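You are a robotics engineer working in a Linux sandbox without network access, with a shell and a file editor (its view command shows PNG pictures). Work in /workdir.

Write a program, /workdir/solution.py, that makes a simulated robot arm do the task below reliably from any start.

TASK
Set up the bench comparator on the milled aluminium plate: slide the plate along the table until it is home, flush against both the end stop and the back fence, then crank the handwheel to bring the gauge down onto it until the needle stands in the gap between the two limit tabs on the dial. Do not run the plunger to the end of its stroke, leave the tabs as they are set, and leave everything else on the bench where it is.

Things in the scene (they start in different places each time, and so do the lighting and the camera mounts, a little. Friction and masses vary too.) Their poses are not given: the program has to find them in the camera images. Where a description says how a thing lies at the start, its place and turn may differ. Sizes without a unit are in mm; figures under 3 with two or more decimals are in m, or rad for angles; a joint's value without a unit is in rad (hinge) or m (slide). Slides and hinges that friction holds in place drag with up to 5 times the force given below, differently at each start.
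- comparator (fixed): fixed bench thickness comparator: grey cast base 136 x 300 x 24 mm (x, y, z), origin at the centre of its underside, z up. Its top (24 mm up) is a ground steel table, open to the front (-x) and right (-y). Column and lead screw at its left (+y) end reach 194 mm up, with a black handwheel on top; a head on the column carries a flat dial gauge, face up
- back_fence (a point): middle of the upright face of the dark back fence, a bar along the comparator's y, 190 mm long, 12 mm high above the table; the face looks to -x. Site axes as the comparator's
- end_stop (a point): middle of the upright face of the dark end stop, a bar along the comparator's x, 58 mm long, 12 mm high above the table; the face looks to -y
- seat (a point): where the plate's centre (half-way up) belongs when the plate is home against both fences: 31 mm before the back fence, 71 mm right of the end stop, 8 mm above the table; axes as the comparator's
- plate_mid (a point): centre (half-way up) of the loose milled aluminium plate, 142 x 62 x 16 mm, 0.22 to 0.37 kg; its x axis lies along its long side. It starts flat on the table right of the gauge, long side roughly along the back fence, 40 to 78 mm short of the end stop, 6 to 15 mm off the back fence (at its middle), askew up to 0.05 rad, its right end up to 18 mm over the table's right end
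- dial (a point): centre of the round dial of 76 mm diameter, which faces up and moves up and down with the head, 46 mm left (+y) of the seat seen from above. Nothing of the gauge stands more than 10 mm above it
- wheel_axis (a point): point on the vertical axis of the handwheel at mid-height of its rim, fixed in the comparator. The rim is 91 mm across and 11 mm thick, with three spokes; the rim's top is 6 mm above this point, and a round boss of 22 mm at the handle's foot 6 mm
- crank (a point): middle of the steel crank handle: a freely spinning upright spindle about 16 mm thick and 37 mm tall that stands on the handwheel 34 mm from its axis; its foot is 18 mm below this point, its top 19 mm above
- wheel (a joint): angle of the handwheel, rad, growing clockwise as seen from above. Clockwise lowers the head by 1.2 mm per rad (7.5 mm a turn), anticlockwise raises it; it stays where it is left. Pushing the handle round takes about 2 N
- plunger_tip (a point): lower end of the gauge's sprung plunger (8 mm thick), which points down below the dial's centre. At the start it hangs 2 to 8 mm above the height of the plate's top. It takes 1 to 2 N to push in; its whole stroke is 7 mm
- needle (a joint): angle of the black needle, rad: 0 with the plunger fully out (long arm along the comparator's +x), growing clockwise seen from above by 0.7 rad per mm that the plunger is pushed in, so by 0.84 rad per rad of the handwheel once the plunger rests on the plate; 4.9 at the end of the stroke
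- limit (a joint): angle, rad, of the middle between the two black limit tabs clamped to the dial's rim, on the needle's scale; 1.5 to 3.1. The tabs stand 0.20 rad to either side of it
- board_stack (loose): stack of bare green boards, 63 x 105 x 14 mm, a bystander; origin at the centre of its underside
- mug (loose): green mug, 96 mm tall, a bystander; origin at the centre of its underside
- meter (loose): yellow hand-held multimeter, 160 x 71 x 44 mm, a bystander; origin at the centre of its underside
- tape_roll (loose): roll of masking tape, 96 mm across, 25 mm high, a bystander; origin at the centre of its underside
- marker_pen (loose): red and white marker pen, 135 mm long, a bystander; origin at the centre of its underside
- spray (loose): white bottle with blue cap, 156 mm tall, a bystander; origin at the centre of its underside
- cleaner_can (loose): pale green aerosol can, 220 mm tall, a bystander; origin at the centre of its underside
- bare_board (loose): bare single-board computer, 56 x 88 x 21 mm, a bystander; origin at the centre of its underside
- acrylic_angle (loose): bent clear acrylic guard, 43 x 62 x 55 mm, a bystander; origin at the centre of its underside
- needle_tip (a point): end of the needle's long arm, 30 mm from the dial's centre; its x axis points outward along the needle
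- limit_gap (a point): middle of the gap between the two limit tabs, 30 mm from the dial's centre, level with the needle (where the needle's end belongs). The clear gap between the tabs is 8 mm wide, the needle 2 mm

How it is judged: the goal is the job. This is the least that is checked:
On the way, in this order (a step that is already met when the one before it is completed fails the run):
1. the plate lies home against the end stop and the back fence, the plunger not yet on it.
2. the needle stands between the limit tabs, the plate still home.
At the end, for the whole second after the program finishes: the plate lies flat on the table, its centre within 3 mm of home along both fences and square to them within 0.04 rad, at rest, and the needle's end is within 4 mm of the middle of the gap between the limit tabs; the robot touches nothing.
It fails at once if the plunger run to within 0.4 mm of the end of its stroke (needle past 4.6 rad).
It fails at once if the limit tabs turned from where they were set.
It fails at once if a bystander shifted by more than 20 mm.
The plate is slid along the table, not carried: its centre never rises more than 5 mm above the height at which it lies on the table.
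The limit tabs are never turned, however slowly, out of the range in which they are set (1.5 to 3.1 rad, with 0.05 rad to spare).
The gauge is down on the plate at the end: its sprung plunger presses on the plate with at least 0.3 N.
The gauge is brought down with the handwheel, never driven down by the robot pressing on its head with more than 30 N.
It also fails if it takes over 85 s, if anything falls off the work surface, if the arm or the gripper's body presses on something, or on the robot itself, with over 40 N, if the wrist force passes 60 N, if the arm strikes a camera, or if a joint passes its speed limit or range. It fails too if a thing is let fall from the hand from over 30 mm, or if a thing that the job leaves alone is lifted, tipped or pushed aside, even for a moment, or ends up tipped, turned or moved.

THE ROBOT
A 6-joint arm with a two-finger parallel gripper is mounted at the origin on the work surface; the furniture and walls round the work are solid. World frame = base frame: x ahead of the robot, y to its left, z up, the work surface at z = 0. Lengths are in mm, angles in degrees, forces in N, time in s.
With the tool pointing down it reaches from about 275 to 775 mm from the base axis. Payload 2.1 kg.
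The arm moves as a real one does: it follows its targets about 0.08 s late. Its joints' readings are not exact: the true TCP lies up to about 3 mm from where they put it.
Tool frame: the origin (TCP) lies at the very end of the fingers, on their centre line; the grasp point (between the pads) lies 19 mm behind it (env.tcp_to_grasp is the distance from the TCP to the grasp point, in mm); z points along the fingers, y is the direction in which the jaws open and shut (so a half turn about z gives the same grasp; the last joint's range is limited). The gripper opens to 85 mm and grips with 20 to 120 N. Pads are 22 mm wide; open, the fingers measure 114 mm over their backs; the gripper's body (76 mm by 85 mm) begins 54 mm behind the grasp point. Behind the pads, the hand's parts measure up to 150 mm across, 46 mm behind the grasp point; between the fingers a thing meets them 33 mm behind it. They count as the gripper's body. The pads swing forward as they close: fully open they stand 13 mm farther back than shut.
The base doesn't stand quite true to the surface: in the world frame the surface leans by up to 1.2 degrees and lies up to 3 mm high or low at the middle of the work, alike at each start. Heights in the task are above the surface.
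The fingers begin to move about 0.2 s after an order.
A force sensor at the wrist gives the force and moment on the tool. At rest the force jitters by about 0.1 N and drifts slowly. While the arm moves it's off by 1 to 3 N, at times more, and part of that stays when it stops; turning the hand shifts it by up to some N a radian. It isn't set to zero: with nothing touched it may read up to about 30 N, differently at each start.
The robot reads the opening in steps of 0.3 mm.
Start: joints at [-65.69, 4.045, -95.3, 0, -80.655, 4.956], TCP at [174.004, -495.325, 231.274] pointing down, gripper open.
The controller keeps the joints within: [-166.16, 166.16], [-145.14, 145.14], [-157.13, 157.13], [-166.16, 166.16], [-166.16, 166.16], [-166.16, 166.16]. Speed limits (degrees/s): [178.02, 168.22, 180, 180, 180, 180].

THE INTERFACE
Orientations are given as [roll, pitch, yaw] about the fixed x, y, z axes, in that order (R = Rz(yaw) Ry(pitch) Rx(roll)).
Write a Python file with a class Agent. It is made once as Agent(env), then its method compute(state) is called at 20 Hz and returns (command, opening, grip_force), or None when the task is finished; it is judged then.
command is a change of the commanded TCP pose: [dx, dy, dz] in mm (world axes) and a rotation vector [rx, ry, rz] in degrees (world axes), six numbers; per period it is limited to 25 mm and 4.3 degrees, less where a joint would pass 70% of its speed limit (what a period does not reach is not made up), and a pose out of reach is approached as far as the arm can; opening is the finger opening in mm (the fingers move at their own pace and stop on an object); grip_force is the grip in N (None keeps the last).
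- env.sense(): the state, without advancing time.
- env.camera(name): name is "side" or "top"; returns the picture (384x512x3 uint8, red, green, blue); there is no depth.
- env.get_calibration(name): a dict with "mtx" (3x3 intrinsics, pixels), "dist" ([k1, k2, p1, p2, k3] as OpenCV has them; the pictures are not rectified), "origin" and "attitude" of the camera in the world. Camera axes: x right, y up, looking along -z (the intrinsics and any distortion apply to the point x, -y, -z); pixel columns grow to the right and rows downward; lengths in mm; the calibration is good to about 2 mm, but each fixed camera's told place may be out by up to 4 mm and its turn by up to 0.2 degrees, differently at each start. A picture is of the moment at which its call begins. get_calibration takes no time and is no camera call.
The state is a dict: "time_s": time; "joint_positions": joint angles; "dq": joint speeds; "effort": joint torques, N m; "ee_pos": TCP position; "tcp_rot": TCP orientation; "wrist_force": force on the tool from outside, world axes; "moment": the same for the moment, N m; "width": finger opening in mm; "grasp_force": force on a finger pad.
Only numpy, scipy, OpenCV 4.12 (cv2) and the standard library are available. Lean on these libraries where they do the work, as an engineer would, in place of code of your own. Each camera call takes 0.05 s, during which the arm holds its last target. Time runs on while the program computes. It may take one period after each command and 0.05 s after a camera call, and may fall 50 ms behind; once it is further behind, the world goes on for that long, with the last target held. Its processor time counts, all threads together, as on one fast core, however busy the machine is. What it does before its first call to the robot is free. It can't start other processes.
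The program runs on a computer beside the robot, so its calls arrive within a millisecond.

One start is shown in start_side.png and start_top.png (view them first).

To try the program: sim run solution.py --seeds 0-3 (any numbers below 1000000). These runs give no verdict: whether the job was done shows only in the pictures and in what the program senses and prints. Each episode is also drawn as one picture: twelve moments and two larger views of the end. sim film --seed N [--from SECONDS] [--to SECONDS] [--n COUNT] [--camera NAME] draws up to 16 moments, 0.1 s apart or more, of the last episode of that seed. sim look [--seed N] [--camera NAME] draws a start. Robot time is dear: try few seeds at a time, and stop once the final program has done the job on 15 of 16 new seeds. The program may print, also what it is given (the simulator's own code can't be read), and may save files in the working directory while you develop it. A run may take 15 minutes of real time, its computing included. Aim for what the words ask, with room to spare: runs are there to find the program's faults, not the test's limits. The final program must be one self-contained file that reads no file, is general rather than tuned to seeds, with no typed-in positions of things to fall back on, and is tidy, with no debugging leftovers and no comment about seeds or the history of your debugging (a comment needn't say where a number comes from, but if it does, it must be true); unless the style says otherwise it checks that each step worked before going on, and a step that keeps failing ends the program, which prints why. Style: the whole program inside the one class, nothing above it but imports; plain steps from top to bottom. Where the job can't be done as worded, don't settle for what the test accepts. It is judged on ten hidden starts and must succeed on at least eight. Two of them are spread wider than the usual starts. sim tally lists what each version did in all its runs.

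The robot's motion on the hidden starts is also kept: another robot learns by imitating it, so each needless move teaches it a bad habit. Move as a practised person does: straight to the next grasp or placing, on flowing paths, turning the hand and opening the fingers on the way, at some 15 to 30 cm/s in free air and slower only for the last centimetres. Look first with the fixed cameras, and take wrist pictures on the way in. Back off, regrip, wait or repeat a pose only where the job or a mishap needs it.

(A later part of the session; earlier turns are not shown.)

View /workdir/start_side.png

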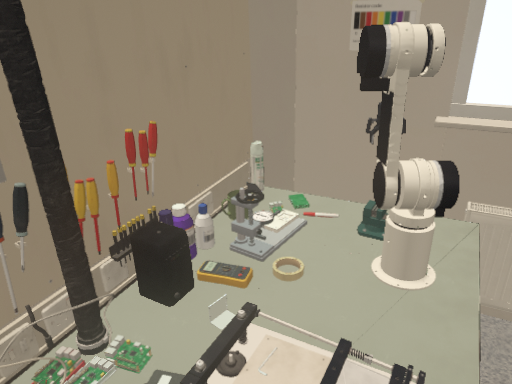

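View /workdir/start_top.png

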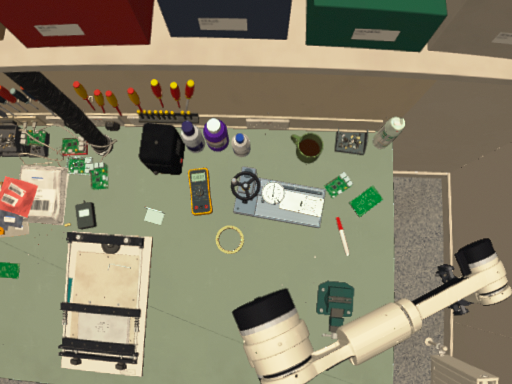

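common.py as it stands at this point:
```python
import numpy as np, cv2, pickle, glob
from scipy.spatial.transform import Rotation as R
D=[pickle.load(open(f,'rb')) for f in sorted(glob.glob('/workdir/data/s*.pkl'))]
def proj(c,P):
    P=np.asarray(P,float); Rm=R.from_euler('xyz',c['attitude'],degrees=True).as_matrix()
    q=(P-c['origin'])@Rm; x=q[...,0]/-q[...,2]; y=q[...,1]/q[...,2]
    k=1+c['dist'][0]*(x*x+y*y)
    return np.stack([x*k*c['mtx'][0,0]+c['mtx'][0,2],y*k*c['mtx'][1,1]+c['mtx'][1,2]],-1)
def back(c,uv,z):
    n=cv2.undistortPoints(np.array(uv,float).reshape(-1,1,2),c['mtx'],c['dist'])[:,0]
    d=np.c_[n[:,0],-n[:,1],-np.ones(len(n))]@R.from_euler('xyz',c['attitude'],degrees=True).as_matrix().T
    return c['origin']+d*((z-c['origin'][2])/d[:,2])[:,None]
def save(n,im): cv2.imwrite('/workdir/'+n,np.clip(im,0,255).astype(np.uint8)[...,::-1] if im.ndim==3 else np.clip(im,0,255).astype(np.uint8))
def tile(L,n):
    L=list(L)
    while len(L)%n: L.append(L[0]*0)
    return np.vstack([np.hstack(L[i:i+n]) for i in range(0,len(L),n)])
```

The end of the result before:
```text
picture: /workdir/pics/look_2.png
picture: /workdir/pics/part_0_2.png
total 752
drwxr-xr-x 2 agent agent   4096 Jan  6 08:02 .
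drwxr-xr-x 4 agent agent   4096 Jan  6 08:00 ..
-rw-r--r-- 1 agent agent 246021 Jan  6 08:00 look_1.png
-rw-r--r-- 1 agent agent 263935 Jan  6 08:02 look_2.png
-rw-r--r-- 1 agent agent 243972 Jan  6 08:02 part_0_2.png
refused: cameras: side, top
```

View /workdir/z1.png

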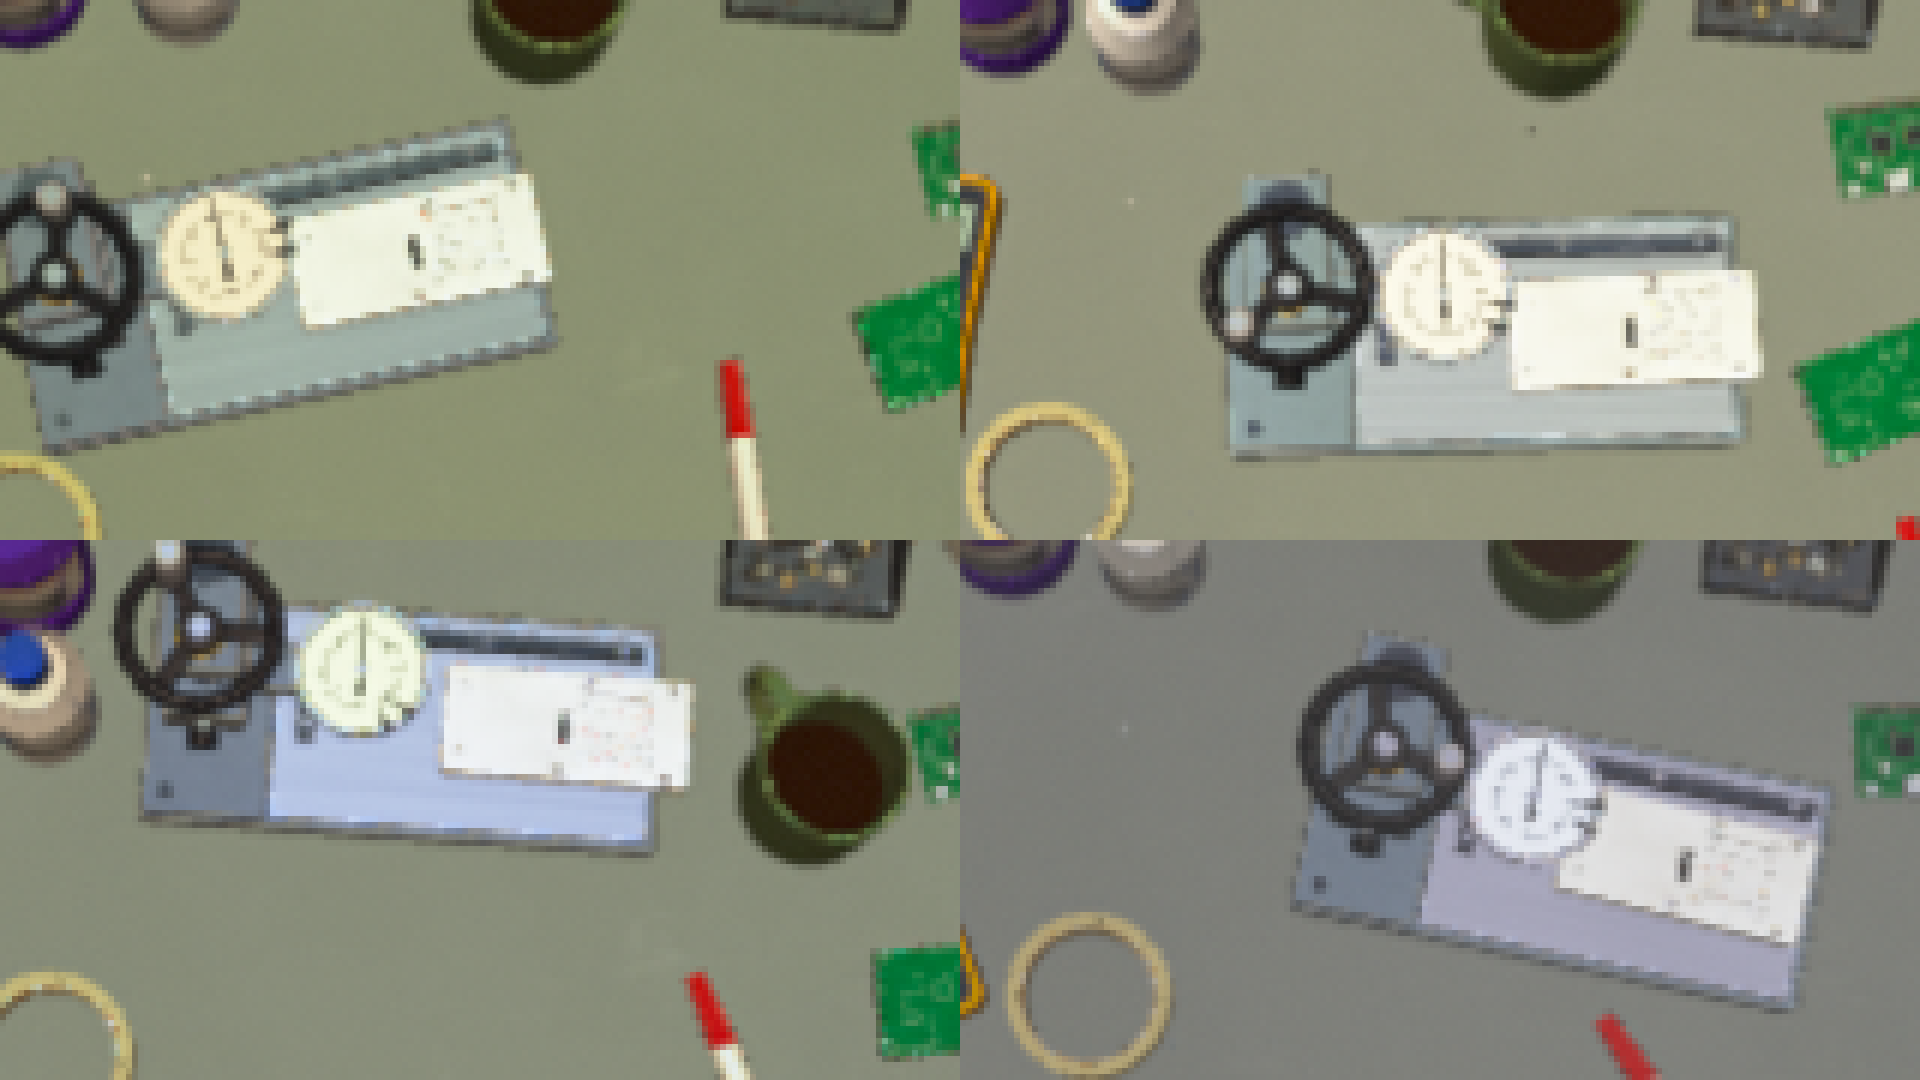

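```bash
cd /workdir; cat >> common.py <<'E'
def rot(a): return np.array([[np.cos(a),-np.sin(a)],[np.sin(a),np.cos(a)]])
def samp(im,c,P,interp=cv2.INTER_CUBIC):
    uv=proj(c,P).astype(np.float32)
    return cv2.remap(im,uv[...,0],uv[...,1],interp,borderMode=cv2.BORDER_REPLICATE)
def ortho(im,c,pose,z,xr,yr,step):
    X,Y=np.meshgrid(np.arange(xr[1],xr[0]-1e-6,-step),np.arange(yr[1],yr[0]-1e-6,-step),indexing='ij')
    P=np.stack([X,Y],-1)@rot(pose[2]).T+pose[:2]
    return samp(im,c,np.dstack([P,np.full(X.shape,z)]))
def mean(d,n): return np.mean(np.array(d[n][1],np.float32),0)
E
cat > g1.py <<'E'
from common import *
from scipy.optimize import minimize
poses=[];L=[]
for d in D:
    c=d['top'][0];im=mean(d,'top');g=im.mean(2)
    o=ortho(g,c,np.zeros(3),200,(250,750),(-300,400),2)
    yy,xx=np.mgrid[-27:28,-27:28]*2.;r=np.hypot(xx,yy)
    T=1-np.clip(6.5-abs(r-40),0,2)/2
    m=cv2.matchTemplate(np.minimum(o,130),T.astype(np.float32),cv2.TM_CCOEFF_NORMED)
    i,j=np.unravel_index(m.argmax(),m.shape); w=np.array([750-2*(i+27),400-2*(j+27.)])
    o=ortho(g,c,np.r_[w,0],90,(-80,80),(-170,-30),1)
    yy,xx=np.mgrid[-42:43,-42:43]*1.;r=np.hypot(xx,yy)
    T=(r<35).astype(np.float32)
    m2=cv2.matchTemplate(o,T,cv2.TM_CCOEFF_NORMED)
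    i,j=np.unravel_index(m2.argmax(),m2.shape); dl=np.array([80-(i+42),-30-(j+42.)])
    print(w,m.max(),dl,np.hypot(*dl),m2.max())
    poses.append(np.r_[w,np.arctan2(dl[0],-dl[1])])
# align base-plane gradient images
poses=np.array(poses)
for it in range(3):
    ims=[ortho(mean(d,'top'),d['top'][0],p,24,(-110,70),(-290,70),1) for d,p in zip(D,poses)]
    gr=[cv2.GaussianBlur(np.hypot(cv2.Sobel(i,-1,1,0),cv2.Sobel(i,-1,0,1)).mean(2),(0,0),2-it*.5) for i in ims]
    T=gr[2] if it==0 else np.mean(gr,0)
    mask=np.zeros(T.shape,np.uint8);mask[125:170,20:340]=1;mask[10:45,160:340]=1
    for k,d in enumerate(D):
        def f(p):
            i=ortho(mean(d,'top'),d['top'][0],p*[1,1,.01],24,(-110,70),(-290,70),1)
            g=cv2.GaussianBlur(np.hypot(cv2.Sobel(i,-1,1,0),cv2.Sobel(i,-1,0,1)).mean(2),(0,0),2-it*.5)
            return -np.corrcoef(g[mask>0],T[mask>0])[0,1]
        p0=poses[k]*[1,1,100]
        r=minimize(f,p0,method='Nelder-Mead',options=dict(initial_simplex=p0+np.vstack([np.zeros(3),np.eye(3)*2]),xatol=.05,fatol=1e-4))
        poses[k]=r.x*[1,1,.01]
print(poses);np.save('poses.npy',poses)
A=np.mean([ortho(mean(d,'top'),d['top'][0],p,24,(-110,70),(-290,70),.25) for d,p in zip(D,poses)],0)
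save('z1.png',A)
E
python3 g1.py
```

View /workdir/z1.png

```text
[454. 172.] 0.6937447 [ 30. -80.] 85.44003745317531 0.76850575
[470. -28.] 0.70274794 [  4. -88.] 88.09086218218096 0.5857147
[462.  40.] 0.7290418 [ 14. -86.] 87.13208364316786 0.6983878
[430.  98.] 0.6907535 [ 17. -86.] 87.66413177577246 0.82634825
[476.  80.] 0.7087127 [-10. -84.] 84.5931439302264 0.76105845
[426. 160.] 0.79068017 [ 18. -83.] 84.92938243034621 0.6569531
[498. -16.] 0.70595586 [ -2. -85.] 85.0235261559999 0.72155887
[446.  92.] 0.7443469 [  0. -87.] 87.0 0.7384913
[526. 164.] 0.7378585 [ 24. -83.] 86.40023148117139 0.7677132
[576.  94.] 0.67850524 [  6. -86.] 86.20904824900923 0.74598444
[454.  44.] 0.7082726 [  3. -85.] 85.05292469985967 0.692816
[492.  48.] 0.7248441 [ -6. -84.] 84.2140130857092 0.5732447
[526. 128.] 0.751861 [ -3. -86.] 86.05230967266364 0.7796332
[488. 144.] 0.7594074 [  2. -87.] 87.02298546935747 0.6665024
[418. 152.] 0.69799143 [ 28. -81.] 85.70297544426332 0.7503217
[506. 150.] 0.6936924 [ -9. -86.] 86.46964785403026 0.79668486
[[ 4.53620612e+02  1.75394802e+02  3.65774322e-01]
 [ 4.67925048e+02 -2.81266329e+01  6.73400092e-02]
 [ 4.62144084e+02  3.96253017e+01  1.60763992e-01]
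 [ 4.29265213e+02  9.66861111e+01  2.33931700e-01]
 [ 4.75277400e+02  8.45837462e+01 -6.15557850e-02]
 [ 4.23601196e+02  1.63322451e+02  2.46512408e-01]
 [ 4.99131464e+02 -1.40492671e+01 -8.40973548e-03]
 [ 4.46074650e+02  9.46965876e+01  1.68616322e-02]
 [ 5.23313334e+02  1.65449693e+02  3.16224342e-01]
 [ 5.75913711e+02  9.56453570e+01  8.19939055e-02]
 [ 4.52435114e+02  4.97786308e+01  7.22015679e-02]
 [ 4.94090535e+02  5.12263093e+01 -1.03043789e-01]
 [ 5.26751095e+02  1.29825117e+02 -2.04488854e-02]
 [ 4.91714970e+02  1.48632897e+02  7.98182234e-03]
 [ 4.16793622e+02  1.57092309e+02  3.40651807e-01]
 [ 5.05792744e+02  1.53942533e+02 -7.31235327e-02]]
```

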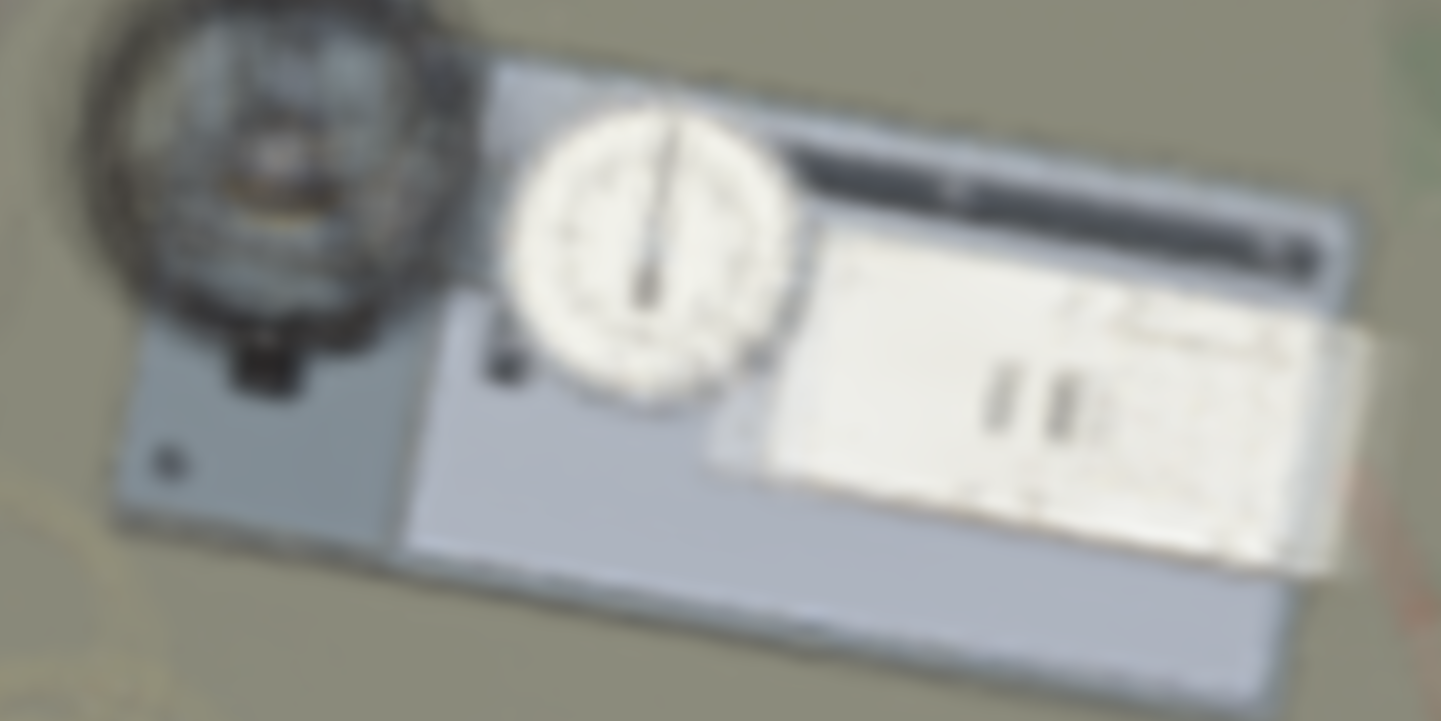

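```bash
cd /workdir; cat > g2.py <<'E'
from common import *
poses=np.load('poses.npy')
a=-0.146
# base centre in old frame
ctr=np.array([70-385/4,70-745/4])
P=np.array([np.r_[p[:2]+rot(p[2])@ctr,p[2]+a] for p in poses]);np.save('poses2.npy',P)
def grid(A,xr,yr,s):
    A=A.copy()
    for x in range(-200,300,20):
        v=int((xr[1]-x)/s)
        cv2.line(A,(0,v),(A.shape[1],v),(255,0,0),1);cv2.putText(A,str(x),(0,v),0,.5,(255,255,0))
    for y in range(-200,300,20):
        u=int((yr[1]-y)/s)
        cv2.line(A,(u,0),(u,A.shape[0]),(255,0,0),1);cv2.putText(A,str(y),(u,12),0,.5,(255,255,0))
    return A
if __name__=='__main__':
  xr,yr=(-80,90),(-180,170)
  L=[]
  for z in (24,36):
    A=np.mean([ortho(mean(d,'top'),d['top'][0],p,z,xr,yr,.2) for d,p in zip(D,P)],0)
    L.append(grid(A,xr,yr,.2))
  save('z1.png',tile(L,1))
E
python3 g2.py
```

View /workdir/z1.png

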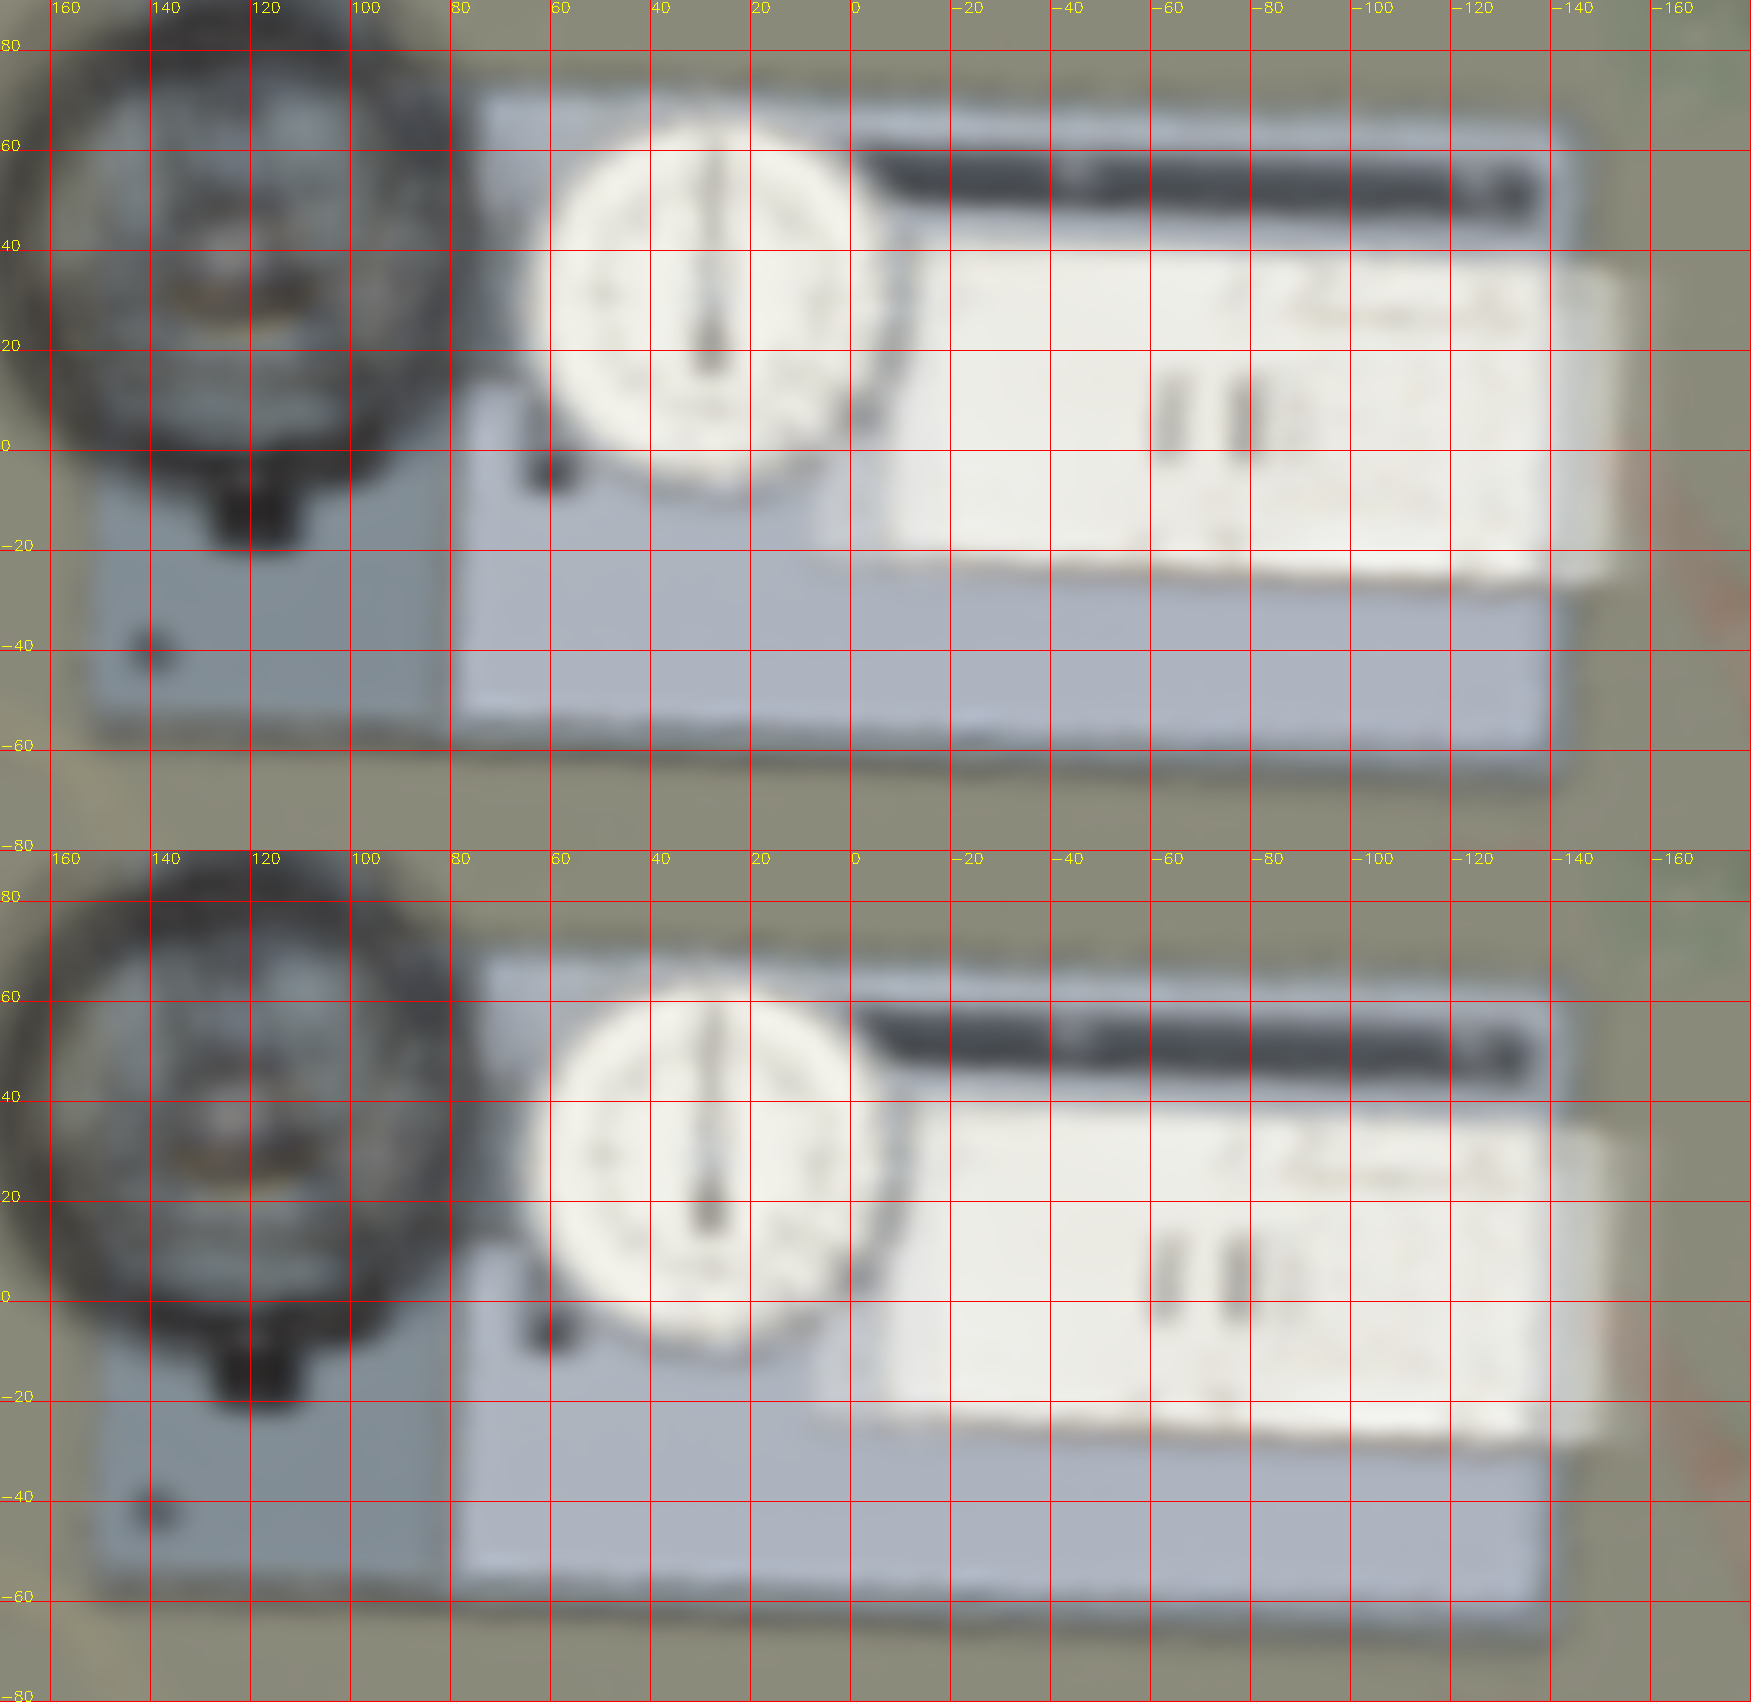

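```bash
cd /workdir; sed -i 's/^a=-0.146/a=-0.175/; s/^ctr=.*/ctr=np.array([70-385\/4,70-745\/4])+rot(-.146)@[5.5,4]/' g2.py; python3 g2.py
cat > g3.py <<'E'
from common import *
from g2 import grid,P
# sharpness of averaged views vs height
for cam in ('top','side'):
  for name,xr,yr,zs in (('wheel',(-40,60),(65,170),range(180,225,4)),('dial',(-25,55),(-20,60),range(60,110,4)),('screw',(-70,-35),(110,150),range(0,40,4)),('corner',(-80,-45),(-160,-120),range(0,40,4))):
    out=[]
    for z in zs:
        T=np.mean([ortho(mean(d,'top').mean(2),d['top'][0],p,z,xr,yr,1) for d,p in zip(D,P)],0)
        A=np.mean([ortho(mean(d,cam).mean(2),d[cam][0],p,z,xr,yr,1) for d,p in zip(D,P)],0)
        out.append((z,round(float(np.corrcoef(A.ravel(),T.ravel())[0,1] if cam=='side' else A.std()),2)))
    print(cam,name,out)
xr,yr=(-80,90),(-180,170)
L=[]
for z in (24,80,200):
  L+= [grid(np.mean([ortho(mean(d,cam),d[cam][0],p,z,xr,yr,.35) for d,p in zip(D,P)],0),xr,yr,.35) for cam in ('top','side')]
save('z2.png',tile(L,2))
E
python3 g3.py
```

View /workdir/z1.png

View /workdir/z2.png

```text
top wheel [(180, 32.02), (184, 31.94), (188, 31.82), (192, 31.65), (196, 31.43), (200, 31.15), (204, 30.83), (208, 30.47), (212, 30.08), (216, 29.65), (220, 29.2), (224, 28.72)]
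top dial [(60, 33.6), (64, 33.86), (68, 34.2), (72, 34.62), (76, 35.1), (80, 35.64), (84, 36.19), (88, 36.72), (92, 37.21), (96, 37.65), (100, 38.02), (104, 38.35), (108, 38.64)]
top screw [(0, 12.0), (4, 12.05), (8, 12.09), (12, 12.1), (16, 12.1), (20, 12.08), (24, 12.02), (28, 11.92), (32, 11.77), (36, 11.57)]
top corner [(0, 21.44), (4, 21.59), (8, 21.71), (12, 21.81), (16, 21.9), (20, 21.96), (24, 22.01), (28, 22.03), (32, 22.03), (36, 22.02)]
side wheel [(180, 0.05), (184, 0.06), (188, 0.07), (192, 0.14), (196, 0.31), (200, 0.59), (204, 0.7), (208, 0.52), (212, 0.28), (216, 0.11), (220, 0.08), (224, 0.12)]
side dial [(60, -0.36), (64, -0.29), (68, -0.22), (72, -0.19), (76, -0.11), (80, 0.06), (84, 0.33), (88, 0.61), (92, 0.74), (96, 0.65), (100, 0.54), (104, 0.49), (108, 0.47)]
side screw [(0, -0.39), (4, -0.24), (8, 0.1), (12, 0.4), (16, 0.43), (20, 0.43), (24, 0.63), (28, 0.81), (32, 0.83), (36, 0.7)]
side corner [(0, -0.1), (4, 0.25), (8, 0.5), (12, 0.66), (16, 0.79), (20, 0.89), (24, 0.92), (28, 0.84), (32, 0.69), (36, 0.58)]
```

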